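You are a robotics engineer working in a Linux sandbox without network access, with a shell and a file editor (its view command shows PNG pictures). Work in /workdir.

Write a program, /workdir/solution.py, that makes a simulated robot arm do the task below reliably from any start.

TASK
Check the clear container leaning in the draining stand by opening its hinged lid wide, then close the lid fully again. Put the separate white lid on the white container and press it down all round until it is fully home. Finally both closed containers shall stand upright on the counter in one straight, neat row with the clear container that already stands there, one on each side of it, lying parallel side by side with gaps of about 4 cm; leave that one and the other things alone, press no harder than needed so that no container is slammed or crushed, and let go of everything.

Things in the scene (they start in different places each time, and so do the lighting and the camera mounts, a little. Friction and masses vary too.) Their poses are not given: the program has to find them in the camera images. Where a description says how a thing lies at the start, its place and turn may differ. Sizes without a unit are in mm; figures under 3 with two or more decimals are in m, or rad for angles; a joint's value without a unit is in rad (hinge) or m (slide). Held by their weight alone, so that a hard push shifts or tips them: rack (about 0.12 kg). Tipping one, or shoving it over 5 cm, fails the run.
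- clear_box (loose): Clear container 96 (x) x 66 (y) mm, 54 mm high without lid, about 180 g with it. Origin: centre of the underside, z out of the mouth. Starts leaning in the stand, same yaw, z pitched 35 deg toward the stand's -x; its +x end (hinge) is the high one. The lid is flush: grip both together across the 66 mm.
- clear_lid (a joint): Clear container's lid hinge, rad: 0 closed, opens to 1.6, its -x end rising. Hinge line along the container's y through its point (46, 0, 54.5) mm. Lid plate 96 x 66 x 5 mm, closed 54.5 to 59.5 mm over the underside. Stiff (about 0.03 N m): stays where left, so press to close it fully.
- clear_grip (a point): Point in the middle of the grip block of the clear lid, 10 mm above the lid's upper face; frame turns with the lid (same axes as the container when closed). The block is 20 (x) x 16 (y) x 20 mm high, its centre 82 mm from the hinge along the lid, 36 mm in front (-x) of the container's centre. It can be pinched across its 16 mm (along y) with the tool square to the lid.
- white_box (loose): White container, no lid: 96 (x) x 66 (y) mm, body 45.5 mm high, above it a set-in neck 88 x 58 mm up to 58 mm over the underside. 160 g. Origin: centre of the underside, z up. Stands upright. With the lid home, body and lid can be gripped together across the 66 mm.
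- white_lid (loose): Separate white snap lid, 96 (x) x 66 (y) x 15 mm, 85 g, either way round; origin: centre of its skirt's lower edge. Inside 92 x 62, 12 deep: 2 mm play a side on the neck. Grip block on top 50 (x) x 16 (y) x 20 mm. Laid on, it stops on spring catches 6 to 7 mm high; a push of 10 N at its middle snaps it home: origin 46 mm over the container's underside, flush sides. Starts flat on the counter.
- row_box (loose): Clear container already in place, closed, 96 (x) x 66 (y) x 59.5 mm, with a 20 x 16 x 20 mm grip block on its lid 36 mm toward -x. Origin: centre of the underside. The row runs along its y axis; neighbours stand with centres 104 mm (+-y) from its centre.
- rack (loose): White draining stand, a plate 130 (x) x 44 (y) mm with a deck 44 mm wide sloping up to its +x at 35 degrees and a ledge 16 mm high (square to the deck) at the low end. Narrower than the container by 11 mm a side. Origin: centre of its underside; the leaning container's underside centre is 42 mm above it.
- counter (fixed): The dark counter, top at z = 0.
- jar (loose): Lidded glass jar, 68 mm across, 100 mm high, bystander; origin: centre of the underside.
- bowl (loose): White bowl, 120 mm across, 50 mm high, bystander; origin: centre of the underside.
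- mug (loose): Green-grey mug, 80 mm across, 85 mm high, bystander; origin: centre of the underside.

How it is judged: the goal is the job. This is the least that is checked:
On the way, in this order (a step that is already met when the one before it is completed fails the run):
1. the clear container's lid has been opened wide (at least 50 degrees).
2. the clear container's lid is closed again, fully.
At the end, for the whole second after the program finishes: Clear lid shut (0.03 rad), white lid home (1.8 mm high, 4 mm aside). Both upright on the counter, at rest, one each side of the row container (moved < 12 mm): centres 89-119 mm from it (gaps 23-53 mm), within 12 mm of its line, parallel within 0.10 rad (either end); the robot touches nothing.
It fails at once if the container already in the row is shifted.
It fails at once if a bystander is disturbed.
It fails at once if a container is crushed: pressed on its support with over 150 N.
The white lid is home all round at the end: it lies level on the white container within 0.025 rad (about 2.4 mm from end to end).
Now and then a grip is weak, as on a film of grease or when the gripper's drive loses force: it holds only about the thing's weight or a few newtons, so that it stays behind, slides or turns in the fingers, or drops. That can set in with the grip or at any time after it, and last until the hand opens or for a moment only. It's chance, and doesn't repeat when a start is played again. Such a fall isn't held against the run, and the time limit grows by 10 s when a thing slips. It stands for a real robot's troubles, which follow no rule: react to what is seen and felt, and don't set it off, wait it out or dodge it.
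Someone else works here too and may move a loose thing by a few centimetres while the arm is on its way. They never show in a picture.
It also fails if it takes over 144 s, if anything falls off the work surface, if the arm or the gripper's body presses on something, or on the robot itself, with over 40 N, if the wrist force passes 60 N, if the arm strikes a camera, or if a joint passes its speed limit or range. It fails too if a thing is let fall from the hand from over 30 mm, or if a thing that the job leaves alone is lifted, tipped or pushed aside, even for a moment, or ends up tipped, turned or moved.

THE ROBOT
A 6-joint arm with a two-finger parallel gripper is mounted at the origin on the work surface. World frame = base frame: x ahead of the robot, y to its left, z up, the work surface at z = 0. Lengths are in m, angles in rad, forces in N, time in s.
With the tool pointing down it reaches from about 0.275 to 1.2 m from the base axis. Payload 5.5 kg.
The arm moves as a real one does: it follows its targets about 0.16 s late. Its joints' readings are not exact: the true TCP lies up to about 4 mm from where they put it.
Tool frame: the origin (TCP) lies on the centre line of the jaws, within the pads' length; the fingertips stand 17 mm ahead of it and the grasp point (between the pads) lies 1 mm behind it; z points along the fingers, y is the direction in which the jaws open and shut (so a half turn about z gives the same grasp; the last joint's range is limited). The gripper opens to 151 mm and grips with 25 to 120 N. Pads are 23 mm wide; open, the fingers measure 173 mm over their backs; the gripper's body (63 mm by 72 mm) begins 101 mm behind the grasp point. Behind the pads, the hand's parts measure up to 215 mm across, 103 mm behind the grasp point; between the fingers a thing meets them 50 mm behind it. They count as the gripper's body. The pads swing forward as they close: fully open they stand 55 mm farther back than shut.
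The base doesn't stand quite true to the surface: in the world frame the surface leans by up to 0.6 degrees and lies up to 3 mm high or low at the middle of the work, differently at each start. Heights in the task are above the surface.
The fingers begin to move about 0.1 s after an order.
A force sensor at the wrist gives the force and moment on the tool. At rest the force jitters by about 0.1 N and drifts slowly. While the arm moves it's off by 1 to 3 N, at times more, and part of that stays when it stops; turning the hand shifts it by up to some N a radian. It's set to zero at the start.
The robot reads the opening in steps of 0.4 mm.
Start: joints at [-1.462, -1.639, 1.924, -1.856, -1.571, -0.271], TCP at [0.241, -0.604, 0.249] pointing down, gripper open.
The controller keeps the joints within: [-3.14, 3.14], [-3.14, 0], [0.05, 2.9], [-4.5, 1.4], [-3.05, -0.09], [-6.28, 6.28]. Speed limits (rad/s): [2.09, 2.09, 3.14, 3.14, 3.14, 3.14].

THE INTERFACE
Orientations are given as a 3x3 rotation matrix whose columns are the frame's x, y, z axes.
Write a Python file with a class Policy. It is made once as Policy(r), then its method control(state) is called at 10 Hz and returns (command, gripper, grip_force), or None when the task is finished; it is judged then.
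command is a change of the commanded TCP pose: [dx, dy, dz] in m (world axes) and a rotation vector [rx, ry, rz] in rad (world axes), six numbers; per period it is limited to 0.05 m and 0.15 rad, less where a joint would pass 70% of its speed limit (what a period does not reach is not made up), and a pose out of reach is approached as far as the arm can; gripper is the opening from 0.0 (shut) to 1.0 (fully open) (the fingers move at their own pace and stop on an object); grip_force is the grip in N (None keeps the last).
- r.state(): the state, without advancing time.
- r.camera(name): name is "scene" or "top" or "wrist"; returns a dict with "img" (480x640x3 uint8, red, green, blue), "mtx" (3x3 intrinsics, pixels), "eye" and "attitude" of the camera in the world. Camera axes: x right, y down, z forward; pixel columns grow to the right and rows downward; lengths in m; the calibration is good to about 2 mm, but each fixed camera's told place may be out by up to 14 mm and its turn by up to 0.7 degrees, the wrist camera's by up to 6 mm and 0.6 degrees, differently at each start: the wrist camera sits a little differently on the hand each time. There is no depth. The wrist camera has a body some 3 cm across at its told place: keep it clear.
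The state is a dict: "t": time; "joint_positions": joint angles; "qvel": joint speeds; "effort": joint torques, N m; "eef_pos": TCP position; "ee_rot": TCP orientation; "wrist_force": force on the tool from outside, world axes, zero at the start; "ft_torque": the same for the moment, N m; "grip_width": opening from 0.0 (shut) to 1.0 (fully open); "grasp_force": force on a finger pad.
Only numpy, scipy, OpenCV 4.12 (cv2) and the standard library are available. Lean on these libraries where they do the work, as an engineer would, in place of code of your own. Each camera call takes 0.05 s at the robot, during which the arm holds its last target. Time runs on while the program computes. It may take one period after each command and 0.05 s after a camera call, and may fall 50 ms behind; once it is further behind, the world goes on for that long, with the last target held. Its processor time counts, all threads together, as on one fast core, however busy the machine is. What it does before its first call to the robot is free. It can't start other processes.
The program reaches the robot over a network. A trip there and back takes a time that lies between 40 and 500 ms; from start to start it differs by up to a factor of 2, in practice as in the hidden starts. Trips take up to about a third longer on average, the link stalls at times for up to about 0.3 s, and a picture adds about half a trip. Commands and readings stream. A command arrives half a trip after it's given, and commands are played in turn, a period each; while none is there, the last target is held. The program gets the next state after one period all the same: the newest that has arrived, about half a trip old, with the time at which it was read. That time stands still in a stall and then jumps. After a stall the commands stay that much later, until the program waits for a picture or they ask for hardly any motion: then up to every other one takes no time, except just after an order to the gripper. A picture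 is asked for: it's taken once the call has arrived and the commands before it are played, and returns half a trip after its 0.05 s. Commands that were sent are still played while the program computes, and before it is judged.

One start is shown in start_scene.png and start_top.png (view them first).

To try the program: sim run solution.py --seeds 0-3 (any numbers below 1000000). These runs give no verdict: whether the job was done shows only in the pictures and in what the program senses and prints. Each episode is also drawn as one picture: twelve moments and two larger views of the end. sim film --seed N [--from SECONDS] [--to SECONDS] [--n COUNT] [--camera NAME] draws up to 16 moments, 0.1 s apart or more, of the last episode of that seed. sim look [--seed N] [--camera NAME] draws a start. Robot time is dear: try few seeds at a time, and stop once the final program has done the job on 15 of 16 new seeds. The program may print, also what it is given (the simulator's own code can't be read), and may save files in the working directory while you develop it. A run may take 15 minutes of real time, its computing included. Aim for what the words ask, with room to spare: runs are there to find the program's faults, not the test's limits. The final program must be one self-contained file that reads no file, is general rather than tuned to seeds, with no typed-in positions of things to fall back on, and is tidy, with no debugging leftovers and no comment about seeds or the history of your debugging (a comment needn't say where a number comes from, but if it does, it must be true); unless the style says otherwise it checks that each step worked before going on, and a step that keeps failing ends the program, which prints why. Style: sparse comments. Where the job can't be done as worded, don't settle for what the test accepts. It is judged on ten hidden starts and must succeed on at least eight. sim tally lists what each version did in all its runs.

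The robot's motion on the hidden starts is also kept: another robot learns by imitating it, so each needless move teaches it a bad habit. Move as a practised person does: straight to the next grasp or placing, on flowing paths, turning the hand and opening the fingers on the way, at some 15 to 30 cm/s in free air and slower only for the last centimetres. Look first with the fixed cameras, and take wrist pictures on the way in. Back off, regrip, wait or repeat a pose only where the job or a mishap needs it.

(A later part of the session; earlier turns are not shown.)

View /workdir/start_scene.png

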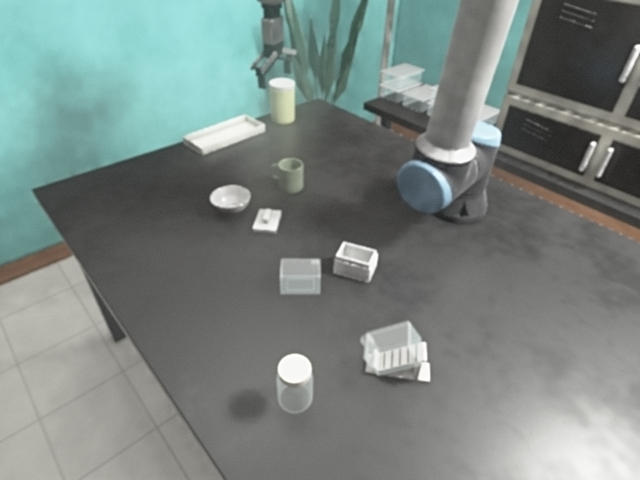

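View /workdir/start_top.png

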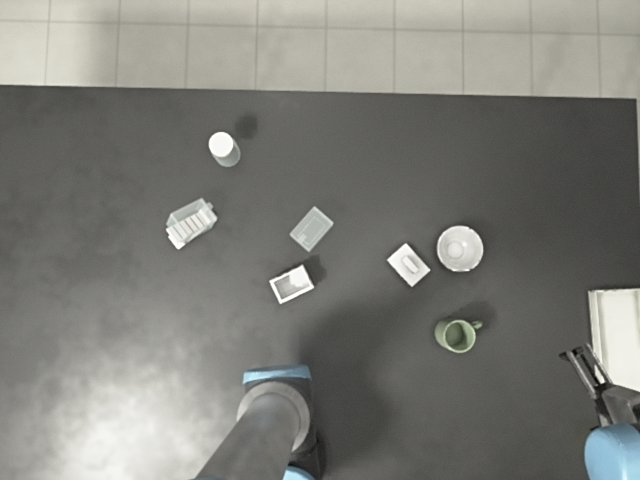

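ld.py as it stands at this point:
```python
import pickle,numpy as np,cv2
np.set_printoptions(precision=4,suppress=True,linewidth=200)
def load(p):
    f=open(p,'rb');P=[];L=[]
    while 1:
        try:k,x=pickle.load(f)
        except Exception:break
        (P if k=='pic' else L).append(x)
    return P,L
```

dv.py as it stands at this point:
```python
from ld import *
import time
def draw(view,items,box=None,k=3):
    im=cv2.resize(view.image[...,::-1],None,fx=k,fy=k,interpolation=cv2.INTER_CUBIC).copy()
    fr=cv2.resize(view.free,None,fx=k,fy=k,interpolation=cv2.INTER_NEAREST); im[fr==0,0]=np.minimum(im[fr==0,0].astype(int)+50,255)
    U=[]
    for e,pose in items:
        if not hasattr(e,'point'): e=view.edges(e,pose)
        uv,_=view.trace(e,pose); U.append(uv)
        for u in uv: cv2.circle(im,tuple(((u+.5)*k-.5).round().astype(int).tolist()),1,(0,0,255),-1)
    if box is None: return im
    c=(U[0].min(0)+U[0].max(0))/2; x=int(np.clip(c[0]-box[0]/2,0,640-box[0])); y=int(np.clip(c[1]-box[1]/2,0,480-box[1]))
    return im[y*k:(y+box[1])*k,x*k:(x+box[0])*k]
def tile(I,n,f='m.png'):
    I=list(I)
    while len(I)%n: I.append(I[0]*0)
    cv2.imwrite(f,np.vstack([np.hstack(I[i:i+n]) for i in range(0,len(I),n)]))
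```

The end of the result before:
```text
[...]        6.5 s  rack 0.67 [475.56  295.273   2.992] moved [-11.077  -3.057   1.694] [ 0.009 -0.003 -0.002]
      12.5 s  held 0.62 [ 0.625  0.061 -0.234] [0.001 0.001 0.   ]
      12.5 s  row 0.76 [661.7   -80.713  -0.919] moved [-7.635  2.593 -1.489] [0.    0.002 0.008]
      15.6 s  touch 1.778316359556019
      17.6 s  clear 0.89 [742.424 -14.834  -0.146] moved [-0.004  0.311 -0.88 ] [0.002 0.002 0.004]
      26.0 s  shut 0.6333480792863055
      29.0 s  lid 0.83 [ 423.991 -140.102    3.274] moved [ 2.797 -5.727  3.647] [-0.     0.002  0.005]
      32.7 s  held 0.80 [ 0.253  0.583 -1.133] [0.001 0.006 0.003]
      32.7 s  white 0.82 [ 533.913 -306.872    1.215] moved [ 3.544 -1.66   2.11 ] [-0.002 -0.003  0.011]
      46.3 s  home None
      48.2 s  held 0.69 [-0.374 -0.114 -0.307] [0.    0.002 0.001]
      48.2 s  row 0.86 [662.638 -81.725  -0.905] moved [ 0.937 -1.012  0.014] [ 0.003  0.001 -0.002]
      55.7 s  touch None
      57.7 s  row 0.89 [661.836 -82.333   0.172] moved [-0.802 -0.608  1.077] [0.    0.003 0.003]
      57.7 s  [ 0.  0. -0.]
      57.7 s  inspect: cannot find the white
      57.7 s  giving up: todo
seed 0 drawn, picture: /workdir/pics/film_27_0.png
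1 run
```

View /workdir/pics/film_27_0.png

```bash
cd /workdir; cat > lg.py <<'E'
from ld import *
import sys
P,L=load(f'data/r{sys.argv[1]}.pkl'); a,b=map(float,sys.argv[2:4]); k=int(sys.argv[4]) if len(sys.argv)>4 else 1
for l in L[::k]:
    if a<=l['t']<=b: print('%.2f aim %.1f z %.2f p %.2f'%(l['t'],l['aim'][2]*1e3,l['eef_pos'][2]*1e3,l['aim'][4]),l['wrist_force'].round(1),l['ft_torque'].round(2),'g %.0f %.1f'%(l['g']*1e3,l['grip_width']*151),round(l['grasp_force'],1))
E
python3 lg.py 0 7.5 26.8 2; echo; python3 lg.py 0 33 56 3
python3 -c "
from dv import *
P,L=load('data/r0.pkl'); tile([p['img'][...,::-1] for p in P if p['tag']=='wrist'][1:],3)"
```

View /workdir/m.png

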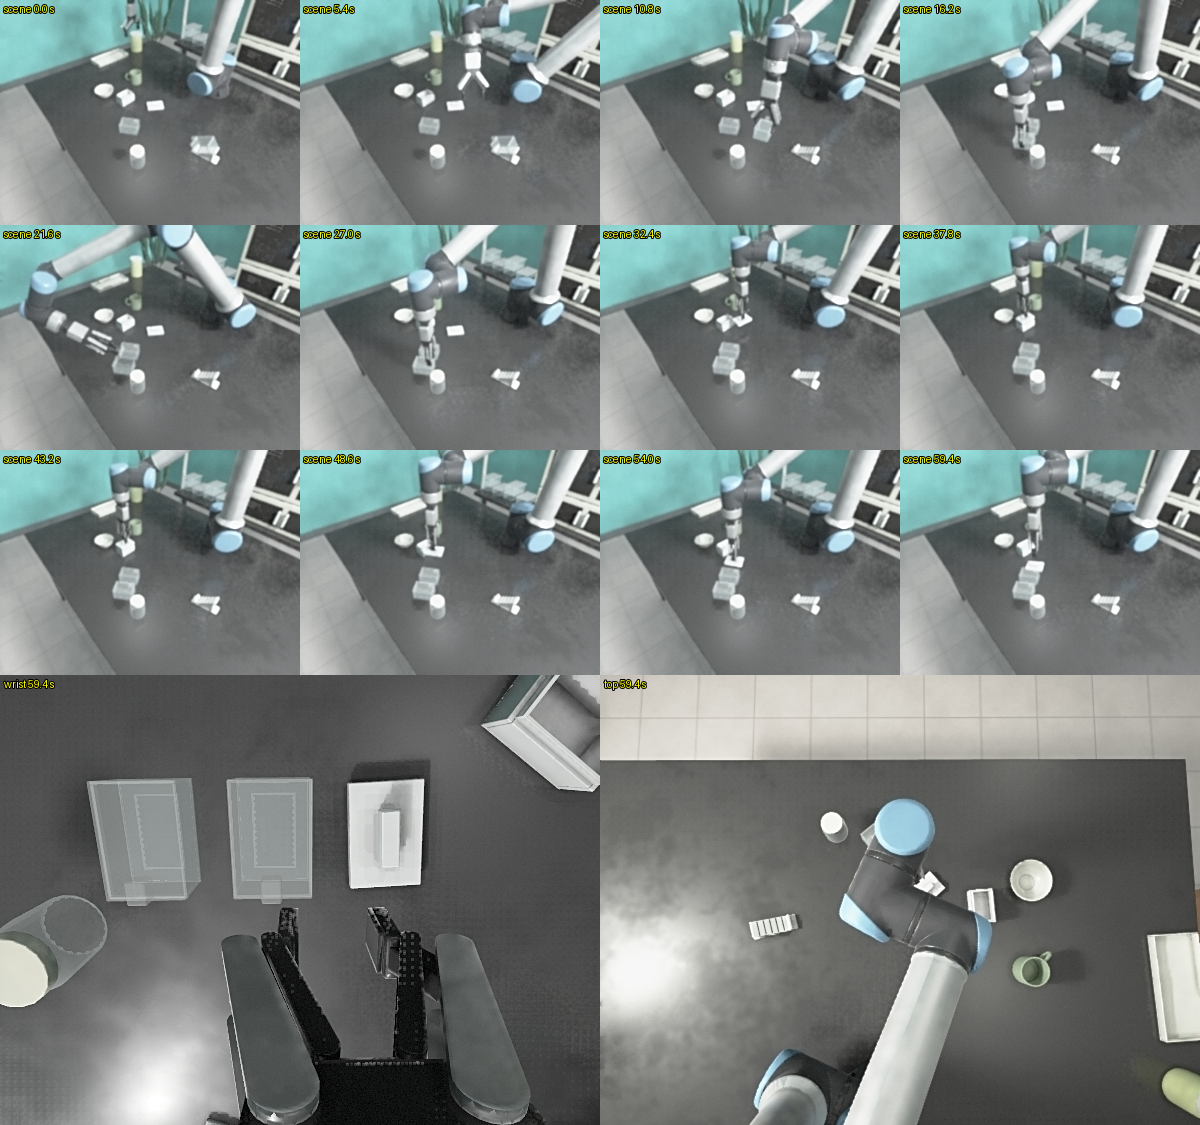

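```text
7.53 aim 77.7 z 120.82 p -0.61 [-1.1 -3.3 -1. ] [-1.89 -0.43  0.08] g 92 92.0 0.0
7.70 aim 75.8 z 104.77 p -0.61 [-1.6 -3.2 -2. ] [-1.9  -0.44  0.1 ] g 92 92.0 0.0
7.92 aim 75.8 z 87.04 p -0.61 [-1.6 -2.  -0.7] [-1.89 -0.45  0.06] g 0 92.0 0.0
8.12 aim 75.8 z 78.27 p -0.61 [-1.7 -3.5 -1. ] [-1.88 -0.44  0.07] g 0 92.0 0.0
8.33 aim 75.8 z 76.02 p -0.61 [-1.4 -4.2 -1. ] [-1.88 -0.45  0.08] g 0 80.3 0.0
8.53 aim 78.0 z 76.01 p -0.61 [-2.4 -5.   4.3] [-1.13  0.1   0.31] g 0 65.6 27.2
8.73 aim 94.5 z 76.01 p -0.61 [-2.5 -5.3  4.8] [-1.11  0.23  0.41] g 0 65.6 27.3
8.93 aim 124.9 z 76.05 p -0.61 [-0.8 -3.7 -0.1] [-1.64 -0.67 -0.07] g 0 65.6 27.0
9.13 aim 148.4 z 80.83 p -0.60 [-1.1 -4.1 -3.1] [-2.31 -0.55  0.09] g 0 65.6 27.2
9.28 aim 155.8 z 92.62 p -0.56 [-1.2 -3.8 -2.9] [-2.31 -0.57  0.08] g 0 65.6 27.2
9.52 aim 155.8 z 125.66 p -0.50 [-2.  -3.  -2.8] [-2.11 -0.5   0.08] g 0 65.6 27.2
9.72 aim 155.8 z 146.97 p -0.45 [-2.6 -3.7 -2.7] [-2.07 -0.29  0.09] g 0 65.6 27.2
9.93 aim 155.8 z 154.24 p -0.39 [-3.2 -2.5 -3.4] [-2.06  0.12  0.09] g 0 65.6 27.2
10.12 aim 155.8 z 154.75 p -0.34 [-0.9 -3.6 -4.2] [-1.89  0.5   0.07] g 0 65.6 27.2
10.33 aim 155.8 z 154.74 p -0.29 [-1.8 -3.6 -3.5] [-1.53  0.87  0.06] g 0 65.6 27.3
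10.50 aim 155.8 z 154.81 p -0.23 [-2.4 -3.4 -0.7] [-1.23  1.05  0.07] g 0 65.6 27.3
10.69 aim 155.8 z 155.03 p -0.18 [-1.  -3.1 -0.2] [-0.84  1.14  0.04] g 0 65.6 27.3
10.93 aim 155.8 z 155.30 p -0.13 [-2.1 -3.2 -2.7] [-0.42  1.12  0.03] g 0 65.6 27.3
11.12 aim 155.8 z 155.52 p -0.07 [-3.7 -2.3 -2.4] [-0.13  0.97  0.02] g 0 65.6 27.3
11.32 aim 152.4 z 155.66 p -0.02 [-4.3 -1.3 -1.7] [0.08 0.78 0.02] g 0 65.6 27.3
11.53 aim 137.5 z 155.74 p -0.00 [-2.1 -1.1 -2.9] [0.18 0.48 0.  ] g 0 65.6 27.3
11.70 aim 119.6 z 155.60 p 0.00 [-2.  -1.2 -0.7] [0.17 0.26 0.  ] g 0 65.6 27.3
11.93 aim 113.2 z 150.61 p 0.00 [ 1.  -2.  -0.5] [-0.05 -0.05 -0.  ] g 0 65.6 27.3
12.72 aim 107.5 z 113.13 p -0.00 [-0.7  0.2 -1.8] [0.02 0.02 0.01] g 0 65.6 27.3
12.92 aim 89.4 z 113.05 p -0.00 [-0.6  0.2 -1.6] [0.02 0.02 0.01] g 0 65.6 27.3
13.06 aim 65.1 z 112.52 p -0.00 [-0.4  0.2 -1.1] [ 0.02  0.   -0.01] g 0 65.6 27.3
13.31 aim 47.2 z 102.36 p -0.00 [-0.5 -0.1 -1.3] [0.03 0.03 0.02] g 0 65.6 27.3
13.51 aim 40.6 z 82.26 p -0.00 [-1.1  1.1 -1.6] [0.05 0.05 0.01] g 0 65.6 27.3
13.67 aim 40.0 z 65.29 p -0.00 [-0.6  0.2 -1.7] [0.04 0.02 0.01] g 0 65.6 27.3
13.90 aim 40.0 z 46.83 p -0.00 [-1.5 -0.2 -1.9] [0.03 0.05 0.01] g 0 65.6 27.3
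14.10 aim 40.0 z 41.09 p -0.00 [-1.   0.4 -1.2] [0.02 0.03 0.  ] g 0 65.6 27.3
14.32 aim 39.6 z 39.90 p -0.00 [-1.   0.3 -1.4] [ 0.03  0.03 -0.01] g 0 65.6 27.3
14.52 aim 39.2 z 39.82 p -0.00 [-1.   0.2 -1.5] [0.02 0.03 0.02] g 0 65.6 27.3
14.71 aim 38.9 z 39.73 p -0.00 [-0.8  0.1 -1.5] [0.03 0.04 0.01] g 0 65.6 27.3
14.90 aim 38.6 z 39.40 p -0.00 [-0.9 -0.  -1.6] [ 0.02  0.02 -0.01] g 0 65.6 27.3
15.10 aim 38.2 z 39.03 p -0.00 [-0.8  0.3 -1.4] [0.03 0.02 0.01] g 0 65.6 27.3
15.32 aim 38.1 z 38.87 p -0.00 [-1.3 -0.2  0.8] [0.08 0.22 0.03] g 0 65.6 27.5
15.49 aim 38.6 z 38.74 p -0.00 [-1.8 -0.2  3. ] [0.16 0.4  0.05] g 0 65.6 27.7
15.72 aim 38.6 z 38.60 p -0.00 [-1.8 -0.3  5.5] [0.21 0.55 0.06] g 78 65.6 27.9
15.90 aim 38.6 z 38.53 p -0.00 [-2.3 -0.5  6.5] [0.21 0.71 0.08] g 78 65.6 28.1
16.11 aim 44.3 z 38.61 p -0.00 [-0.9  0.1  0.1] [0.03 0.07 0.01] g 78 73.3 0.0
16.32 aim 61.2 z 38.61 p -0.00 [-0.9  0.2  0. ] [0.03 0.02 0.02] g 78 78.1 0.0
16.52 aim 79.0 z 39.25 p -0.00 [-0.8  0.6 -0.2] [0.03 0.03 0.01] g 78 78.1 0.0
16.72 aim 88.3 z 46.27 p -0.00 [-0.9  1.1 -0.9] [0.02 0.03 0.01] g 78 78.1 0.0
16.89 aim 91.4 z 60.25 p -0.00 [ 0.6 -0.5  0.1] [-0.02  0.   -0.01] g 78 78.1 0.0
17.12 aim 90.7 z 78.79 p 0.00 [-0.4  0.4  1.5] [-0.04 -0.    0.  ] g 40 78.1 0.0
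17.82 aim 84.5 z 91.77 p 0.00 [-0.8  0.1 -0.3] [0.02 0.05 0.01] g 40 78.1 0.0
18.01 aim 80.9 z 91.67 p 0.00 [-1.   0.2 -0.2] [ 0.02  0.02 -0.01] g 40 77.3 0.0
18.22 aim 80.9 z 89.79 p 0.00 [-1.2 -0.5 -0. ] [ 0.01  0.04 -0.01] g 0 45.1 0.0
18.38 aim 80.9 z 85.60 p 0.00 [-0.5  0.3  0.7] [0.02 0.03 0.01] g 0 39.9 0.0
18.62 aim 80.9 z 81.31 p 0.00 [-0.9  0.4 -0.5] [0.01 0.03 0.01] g 0 29.7 0.0
18.80 aim 84.4 z 81.22 p 0.04 [-1.8  0.4  3.6] [ 0.1   0.4  -0.01] g 0 14.3 26.3
18.99 aim 94.7 z 81.21 p 0.18 [-1.8  0.3  3.9] [ 0.11  0.39 -0.  ] g 0 14.3 26.3
19.21 aim 107.3 z 81.36 p 0.35 [-0.9  0.2  0.3] [-0.07 -0.12 -0.01] g 0 14.3 25.8
19.42 aim 118.3 z 84.89 p 0.53 [-2.2  1.   1.6] [-0.11  0.17 -0.02] g 0 14.3 26.0
19.62 aim 127.3 z 94.65 p 0.71 [-2.3  1.2  4. ] [-0.51  0.07  0.  ] g 0 14.3 26.2
19.83 aim 134.1 z 107.14 p 0.88 [-2.9 -0.9  4.5] [-0.74 -0.13  0.09] g 0 14.3 26.3
20.03 aim 138.3 z 118.16 p 1.05 [-1.9 -0.7  6.4] [-0.79 -0.2   0.15] g 0 14.3 26.4
20.23 aim 139.9 z 127.30 p 1.14 [-2.6 -0.9  7.7] [-0.67 -0.15  0.23] g 0 14.3 26.4
20.38 aim 140.0 z 132.68 p 1.15 [-0.7 -0.7  9.6] [-0.45 -0.02  0.25] g 0 14.3 26.5
20.61 aim 140.0 z 137.96 p 1.15 [ 0.7 -1.  11.8] [0.37 0.47 0.19] g 0 14.3 26.5
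20.82 aim 140.0 z 139.92 p 1.15 [-0.9 -1.4 12.3] [0.47 0.52 0.19] g 0 14.3 26.4
21.02 aim 139.4 z 140.35 p 1.11 [-1.1 -0.5  8.5] [-0.51 -0.22  0.25] g 0 14.3 26.1
21.21 aim 136.7 z 140.43 p 0.98 [-1.2 -0.7  7.2] [-0.87 -0.49  0.28] g 0 14.3 26.0
21.39 aim 131.4 z 140.35 p 0.81 [-1.1 -0.3  8.4] [-0.44 -0.21  0.19] g 0 14.3 26.1
21.63 aim 123.9 z 139.37 p 0.64 [-0.5  0.  13.6] [1.14 1.   0.1 ] g 0 14.3 26.4
21.81 aim 114.4 z 136.92 p 0.46 [-0.5  0.4 13.2] [0.86 0.83 0.1 ] g 0 14.3 26.5
22.00 aim 103.1 z 132.02 p 0.29 [-2.   1.1 10.7] [0.04 0.18 0.11] g 0 14.3 26.3
22.15 aim 91.3 z 126.61 p 0.13 [-1.6  0.8  6.9] [-0.22 -0.06  0.08] g 0 14.3 26.3
22.43 aim 84.7 z 113.35 p 0.05 [-1.6  1.9  3.3] [-0.87 -0.78  0.  ] g 0 14.3 26.1
22.63 aim 83.8 z 107.59 p 0.04 [-1.4 -1.5  2.4] [-0.72 -0.65  0.02] g 0 14.3 25.9
22.81 aim 83.8 z 98.43 p 0.04 [-0.8 -0.2  1.5] [-0.67 -0.64 -0.01] g 0 14.3 26.0
23.02 aim 83.8 z 88.47 p 0.04 [-2.1  1.4  0.3] [-0.18 -0.26 -0.02] g 0 14.3 25.8
23.23 aim 83.6 z 84.28 p 0.04 [-1.2  0.9 -0.4] [ 0.01 -0.08 -0.  ] g 0 14.3 25.7
23.43 aim 83.2 z 83.72 p 0.04 [-0.9  0.5 -0.6] [ 0.06  0.02 -0.  ] g 0 14.3 25.7
23.61 aim 82.9 z 83.67 p 0.04 [-0.9  0.4 -0.7] [0.05 0.01 0.01] g 0 14.3 25.7
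23.79 aim 82.7 z 83.54 p 0.04 [-0.8  0.3 -0.5] [-0.01 -0.01  0.02] g 0 14.3 25.7
24.02 aim 82.4 z 83.17 p 0.04 [-1.3  0.4 -0.2] [-0.04  0.07  0.01] g 0 14.3 25.7
24.06 aim 82.3 z 83.10 p 0.04 [-1.2  0.3 -0. ] [-0.02  0.09  0.  ] g 0 14.3 25.8
24.43 aim 82.0 z 82.82 p 0.04 [-1.1  0.2  1.1] [-0.02  0.1   0.  ] g 0 14.3 25.9
24.63 aim 81.8 z 82.59 p 0.04 [-1.3  0.4  1.5] [-0.04  0.11  0.01] g 0 14.3 26.0
24.83 aim 81.6 z 82.37 p 0.04 [-1.6  0.6  2.3] [-0.03  0.12 -0.  ] g 0 14.3 26.1
25.02 aim 81.4 z 82.24 p 0.04 [-1.6  0.4  2.7] [-0.06  0.13 -0.01] g 0 14.3 26.1
25.20 aim 81.3 z 82.07 p 0.04 [-1.7  0.5  3.3] [-0.04  0.14 -0.01] g 0 14.3 26.2
25.42 aim 81.1 z 81.88 p 0.04 [-1.8  0.7  3.8] [-0.05  0.15 -0.02] g 0 14.3 26.3
25.62 aim 81.0 z 81.76 p 0.04 [-1.9  0.5  4.3] [-0.05  0.15 -0.01] g 0 14.3 26.3
25.80 aim 80.8 z 81.62 p 0.04 [-2.1  0.6  4.4] [-0.03  0.16 -0.02] g 0 14.3 26.3
25.98 aim 81.4 z 81.48 p 0.04 [-1.8  0.8  4.7] [-0.02  0.12 -0.01] g 40 14.3 26.3
26.21 aim 81.4 z 81.35 p 0.04 [-1.9  0.7  4.9] [-0.03  0.14 -0.02] g 40 14.3 26.4
26.42 aim 83.6 z 81.44 p 0.04 [-0.9  0.1  3.4] [-0.17 -0.21 -0.  ] g 40 14.3 26.2
26.62 aim 98.4 z 81.36 p 0.03 [-0.8 -0.1  0.3] [-0.07 -0.03  0.  ] g 40 39.2 0.0

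33.07 aim 118.9 z 120.57 p -0.00 [-2.8 -0.9 -0.6] [-0.02  0.1   0.03] g 0 14.3 25.3
33.35 aim 116.3 z 120.33 p -0.00 [-1.8 -0.9 -0.5] [0.07 0.14 0.02] g 0 14.3 25.3
33.67 aim 111.2 z 118.52 p -0.01 [-2.1 -0.9  0.2] [0.01 0.13 0.01] g 0 14.3 25.3
33.99 aim 101.2 z 115.78 p -0.01 [-2.2 -1.8  0. ] [-0.06  0.07  0.01] g 0 14.3 25.3
34.25 aim 98.9 z 110.73 p -0.01 [-2.6 -2.1 -0.6] [-0.11  0.05  0.02] g 0 14.3 25.3
34.59 aim 98.9 z 100.74 p -0.01 [-2.7 -1.3 -0.9] [-0.03  0.1   0.02] g 0 14.3 25.3
34.88 aim 98.5 z 98.89 p -0.01 [-2.5 -0.7 -0.3] [-0.01  0.11  0.01] g 0 14.3 25.3
35.19 aim 98.0 z 98.81 p -0.01 [-2.3 -1.  -0.6] [-0.02  0.1   0.02] g 0 14.3 25.3
35.48 aim 97.6 z 98.38 p -0.01 [-2.5 -1.1 -0.7] [-0.03  0.11  0.01] g 0 14.3 25.3
35.79 aim 97.1 z 97.94 p -0.01 [-2.4 -0.9 -0.6] [-0.02  0.11  0.02] g 0 14.3 25.3
36.09 aim 96.7 z 97.47 p -0.01 [-2.5 -1.  -0.5] [-0.03  0.1   0.01] g 0 14.3 25.3
36.39 aim 96.2 z 97.03 p -0.01 [-2.4 -1.1 -0.6] [-0.03  0.11  0.02] g 0 14.3 25.3
36.68 aim 95.8 z 96.56 p -0.01 [-2.6 -1.1 -0.8] [-0.03  0.1   0.02] g 0 14.3 25.3
36.99 aim 95.3 z 96.14 p -0.01 [-2.3 -0.9 -0.6] [-0.01  0.12  0.02] g 0 14.3 25.3
37.29 aim 94.9 z 95.66 p -0.01 [-2.4 -1.2 -0.6] [-0.04  0.1   0.02] g 0 14.3 25.3
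37.58 aim 94.5 z 95.25 p -0.01 [-2.4 -1.3 -0.6] [-0.03  0.1   0.01] g 0 14.3 25.3
37.88 aim 94.0 z 94.79 p -0.01 [-2.4 -1.2 -0.5] [-0.04  0.1   0.02] g 0 14.3 25.3
38.17 aim 93.5 z 94.35 p -0.01 [-2.5 -1.4 -0.6] [-0.04  0.11  0.02] g 0 14.3 25.3
38.47 aim 93.1 z 93.92 p -0.01 [-2.3 -1.3 -0.6] [-0.03  0.1   0.03] g 0 14.3 25.3
38.73 aim 92.7 z 93.52 p -0.01 [-2.3 -1.  -0.7] [-0.04  0.1   0.02] g 0 14.3 25.3
39.09 aim 92.2 z 93.00 p -0.01 [-2.3 -0.8 -0.7] [-0.03  0.09  0.02] g 0 14.3 25.3
39.38 aim 91.8 z 92.60 p -0.01 [-2.5 -0.8 -0.6] [-0.01  0.12  0.02] g 0 14.3 25.3
39.65 aim 91.4 z 92.16 p -0.01 [-2.4 -0.8 -0.7] [-0.02  0.11  0.  ] g 0 14.3 25.3
39.99 aim 90.9 z 91.67 p -0.01 [-2.2 -0.8 -0.8] [-0.01  0.11  0.02] g 0 14.3 25.3
40.28 aim 90.4 z 91.24 p -0.01 [-2.4 -0.7 -0.7] [-0.03  0.11  0.01] g 0 14.3 25.3
40.58 aim 90.0 z 90.81 p -0.01 [-2.2 -0.7 -0.3] [0.   0.07 0.04] g 0 14.3 25.3
40.89 aim 89.6 z 90.45 p -0.01 [-2.2 -0.5  0.4] [ 0.03 -0.08  0.02] g 0 14.3 25.4
41.17 aim 89.3 z 90.13 p -0.01 [-1.8 -0.6  1.2] [ 0.04 -0.26  0.02] g 0 14.3 25.5
41.48 aim 89.0 z 89.84 p -0.01 [-1.5 -0.5  1.8] [ 0.05 -0.35  0.  ] g 0 14.3 25.6
41.73 aim 88.8 z 89.63 p -0.01 [-1.7 -0.3  2.9] [ 0.12 -0.34  0.01] g 0 14.3 25.7
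42.07 aim 88.6 z 89.40 p -0.01 [-1.5 -0.3  3.8] [ 0.08 -0.26  0.04] g 0 14.3 25.9
42.38 aim 88.4 z 89.23 p -0.01 [-2.3 -0.5  5.2] [ 0.14 -0.04  0.04] g 0 14.3 26.1
42.66 aim 88.3 z 89.12 p -0.01 [-2.4 -0.5  5.9] [0.1  0.08 0.02] g 0 14.3 26.2
42.97 aim 88.2 z 88.96 p -0.01 [-2.2 -1.5  5.1] [-0.31 -0.02  0.01] g 0 14.3 26.1
43.28 aim 88.0 z 88.83 p -0.01 [-2.  -1.4  4.3] [-0.16 -0.11  0.03] g 0 14.3 25.9
43.59 aim 87.7 z 88.53 p -0.01 [-1.9 -0.7  3.3] [-0.02 -0.17  0.03] g 0 14.3 25.8
43.83 aim 87.6 z 88.38 p -0.01 [-2.  -0.6  3.7] [ 0.04 -0.15  0.01] g 0 14.3 25.9
44.19 aim 87.2 z 87.97 p -0.01 [-1.5 -0.8  1.3] [-0.01 -0.24  0.04] g 0 14.3 25.6
44.48 aim 87.0 z 87.77 p -0.01 [-1.8 -0.5  1.4] [ 0.15 -0.23  0.03] g 0 14.3 25.6
44.79 aim 86.6 z 87.31 p -0.01 [-2.1 -1.2  0.5] [-0.08 -0.12  0.02] g 0 14.3 25.5
45.08 aim 86.2 z 87.01 p -0.01 [-2.2 -1.3 -0.4] [-0.1  -0.09  0.04] g 0 14.3 25.4
45.35 aim 85.8 z 86.65 p -0.01 [-2.1 -1.2 -0.4] [ 0.02 -0.04  0.02] g 0 14.3 25.4
45.67 aim 85.4 z 86.19 p -0.01 [-2.5 -1.2 -1.4] [-0.07 -0.03  0.02] g 0 14.3 25.2
45.99 aim 85.0 z 85.79 p -0.01 [-2.4 -1.2 -1.1] [-0.11 -0.01  0.01] g 0 14.3 25.3
46.28 aim 86.9 z 85.37 p -0.01 [-2.2 -1.2 -0.8] [-0.04  0.02  0.03] g 0 14.3 25.3
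46.59 aim 110.6 z 84.98 p -0.01 [-2.2 -1.2 -0.9] [-0.07  0.03  0.02] g 0 14.3 25.3
46.89 aim 131.0 z 87.89 p -0.01 [-2.7 -0.6 -1. ] [-0.11  0.18  0.03] g 0 14.3 25.3
47.13 aim 146.5 z 104.81 p -0.01 [-3.2 -2.1 -0. ] [-0.19  0.17  0.02] g 0 14.3 25.3
47.47 aim 156.1 z 129.05 p -0.01 [-2.4 -0.6 -1.3] [-0.05  0.11  0.03] g 0 14.3 25.3
48.42 aim 150.6 z 156.65 p -0.01 [-0.7  0.2 -0.8] [ 0.03  0.05 -0.01] g 0 14.3 25.3
48.72 aim 119.9 z 156.45 p -0.01 [-0.6 -0.4 -0.6] [0.04 0.05 0.01] g 0 14.3 25.3
48.98 aim 91.7 z 147.43 p -0.01 [-0.  -0.7  0.3] [ 0.05  0.05 -0.01] g 0 14.3 25.3
49.31 aim 85.1 z 114.93 p -0.01 [0.2 1.1 0.6] [0.05 0.04 0.  ] g 0 14.3 25.3
49.62 aim 85.1 z 90.67 p -0.01 [-0.9  0.5 -1.1] [ 0.03  0.03 -0.  ] g 0 14.3 25.3
49.92 aim 84.9 z 85.27 p -0.01 [-0.5  0.3 -0.7] [0.03 0.03 0.01] g 0 14.3 25.3
50.23 aim 84.3 z 85.01 p -0.01 [-0.7 -0.1 -0.6] [0.04 0.05 0.  ] g 0 14.3 25.3
50.52 aim 84.0 z 84.75 p -0.01 [-0.7  0.1 -0.9] [ 0.04  0.05 -0.01] g 0 14.3 25.3
50.73 aim 83.5 z 84.34 p -0.01 [-0.7  0.1 -0.6] [ 0.03  0.04 -0.01] g 0 14.3 25.3
51.08 aim 83.1 z 83.93 p -0.01 [-0.6  0.1 -0.7] [0.03 0.04 0.  ] g 0 14.3 25.3
51.42 aim 82.5 z 83.34 p -0.01 [-0.8  0.2 -0.9] [ 0.05  0.05 -0.  ] g 0 14.3 25.3
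51.73 aim 82.2 z 83.00 p -0.01 [-0.8  0.1 -0.7] [ 0.04  0.04 -0.01] g 0 14.3 25.3
51.98 aim 81.7 z 82.54 p -0.01 [-0.9  0.1 -0.9] [0.05 0.05 0.  ] g 0 14.3 25.3
52.32 aim 81.3 z 82.15 p -0.01 [-0.8 -0.1 -1.2] [ 0.03  0.05 -0.  ] g 0 14.3 25.3
52.61 aim 80.9 z 81.69 p -0.01 [-0.7 -0.1 -1. ] [ 0.03  0.03 -0.01] g 0 14.3 25.3
52.92 aim 80.5 z 81.28 p -0.01 [-0.6 -0.1 -1. ] [ 0.03  0.04 -0.02] g 0 14.3 25.3
53.21 aim 80.0 z 80.82 p -0.01 [-0.4 -0.  -0.7] [0.05 0.05 0.01] g 0 14.3 25.3
53.48 aim 79.7 z 80.45 p -0.01 [-0.8  0.2 -0.6] [0.05 0.03 0.  ] g 0 14.3 25.3
53.79 aim 79.2 z 79.98 p -0.01 [-0.7  0.1 -0.9] [ 0.05  0.05 -0.  ] g 0 14.3 25.3
54.10 aim 78.8 z 79.57 p -0.01 [-0.6  0.  -0.8] [0.04 0.05 0.  ] g 0 14.3 25.3
54.41 aim 78.3 z 79.10 p -0.01 [-0.7  0.1 -0.5] [0.05 0.04 0.  ] g 0 14.3 25.3
54.69 aim 77.9 z 78.71 p -0.01 [-0.8  0.3 -0.7] [0.04 0.06 0.01] g 0 14.3 25.3
55.01 aim 77.4 z 78.25 p -0.01 [-1.   0.2 -0.8] [0.04 0.05 0.01] g 0 14.3 25.3
55.31 aim 77.1 z 77.84 p -0.01 [-0.7  0.3 -0.8] [0.04 0.05 0.01] g 0 14.3 25.3
55.61 aim 77.1 z 77.39 p -0.01 [-0.7  0.4 -1. ] [0.05 0.05 0.  ] g 0 14.3 25.3
55.92 aim 77.1 z 77.04 p -0.01 [-0.7  0.2 -0.9] [0.04 0.03 0.  ] g 40 14.3 25.3
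```

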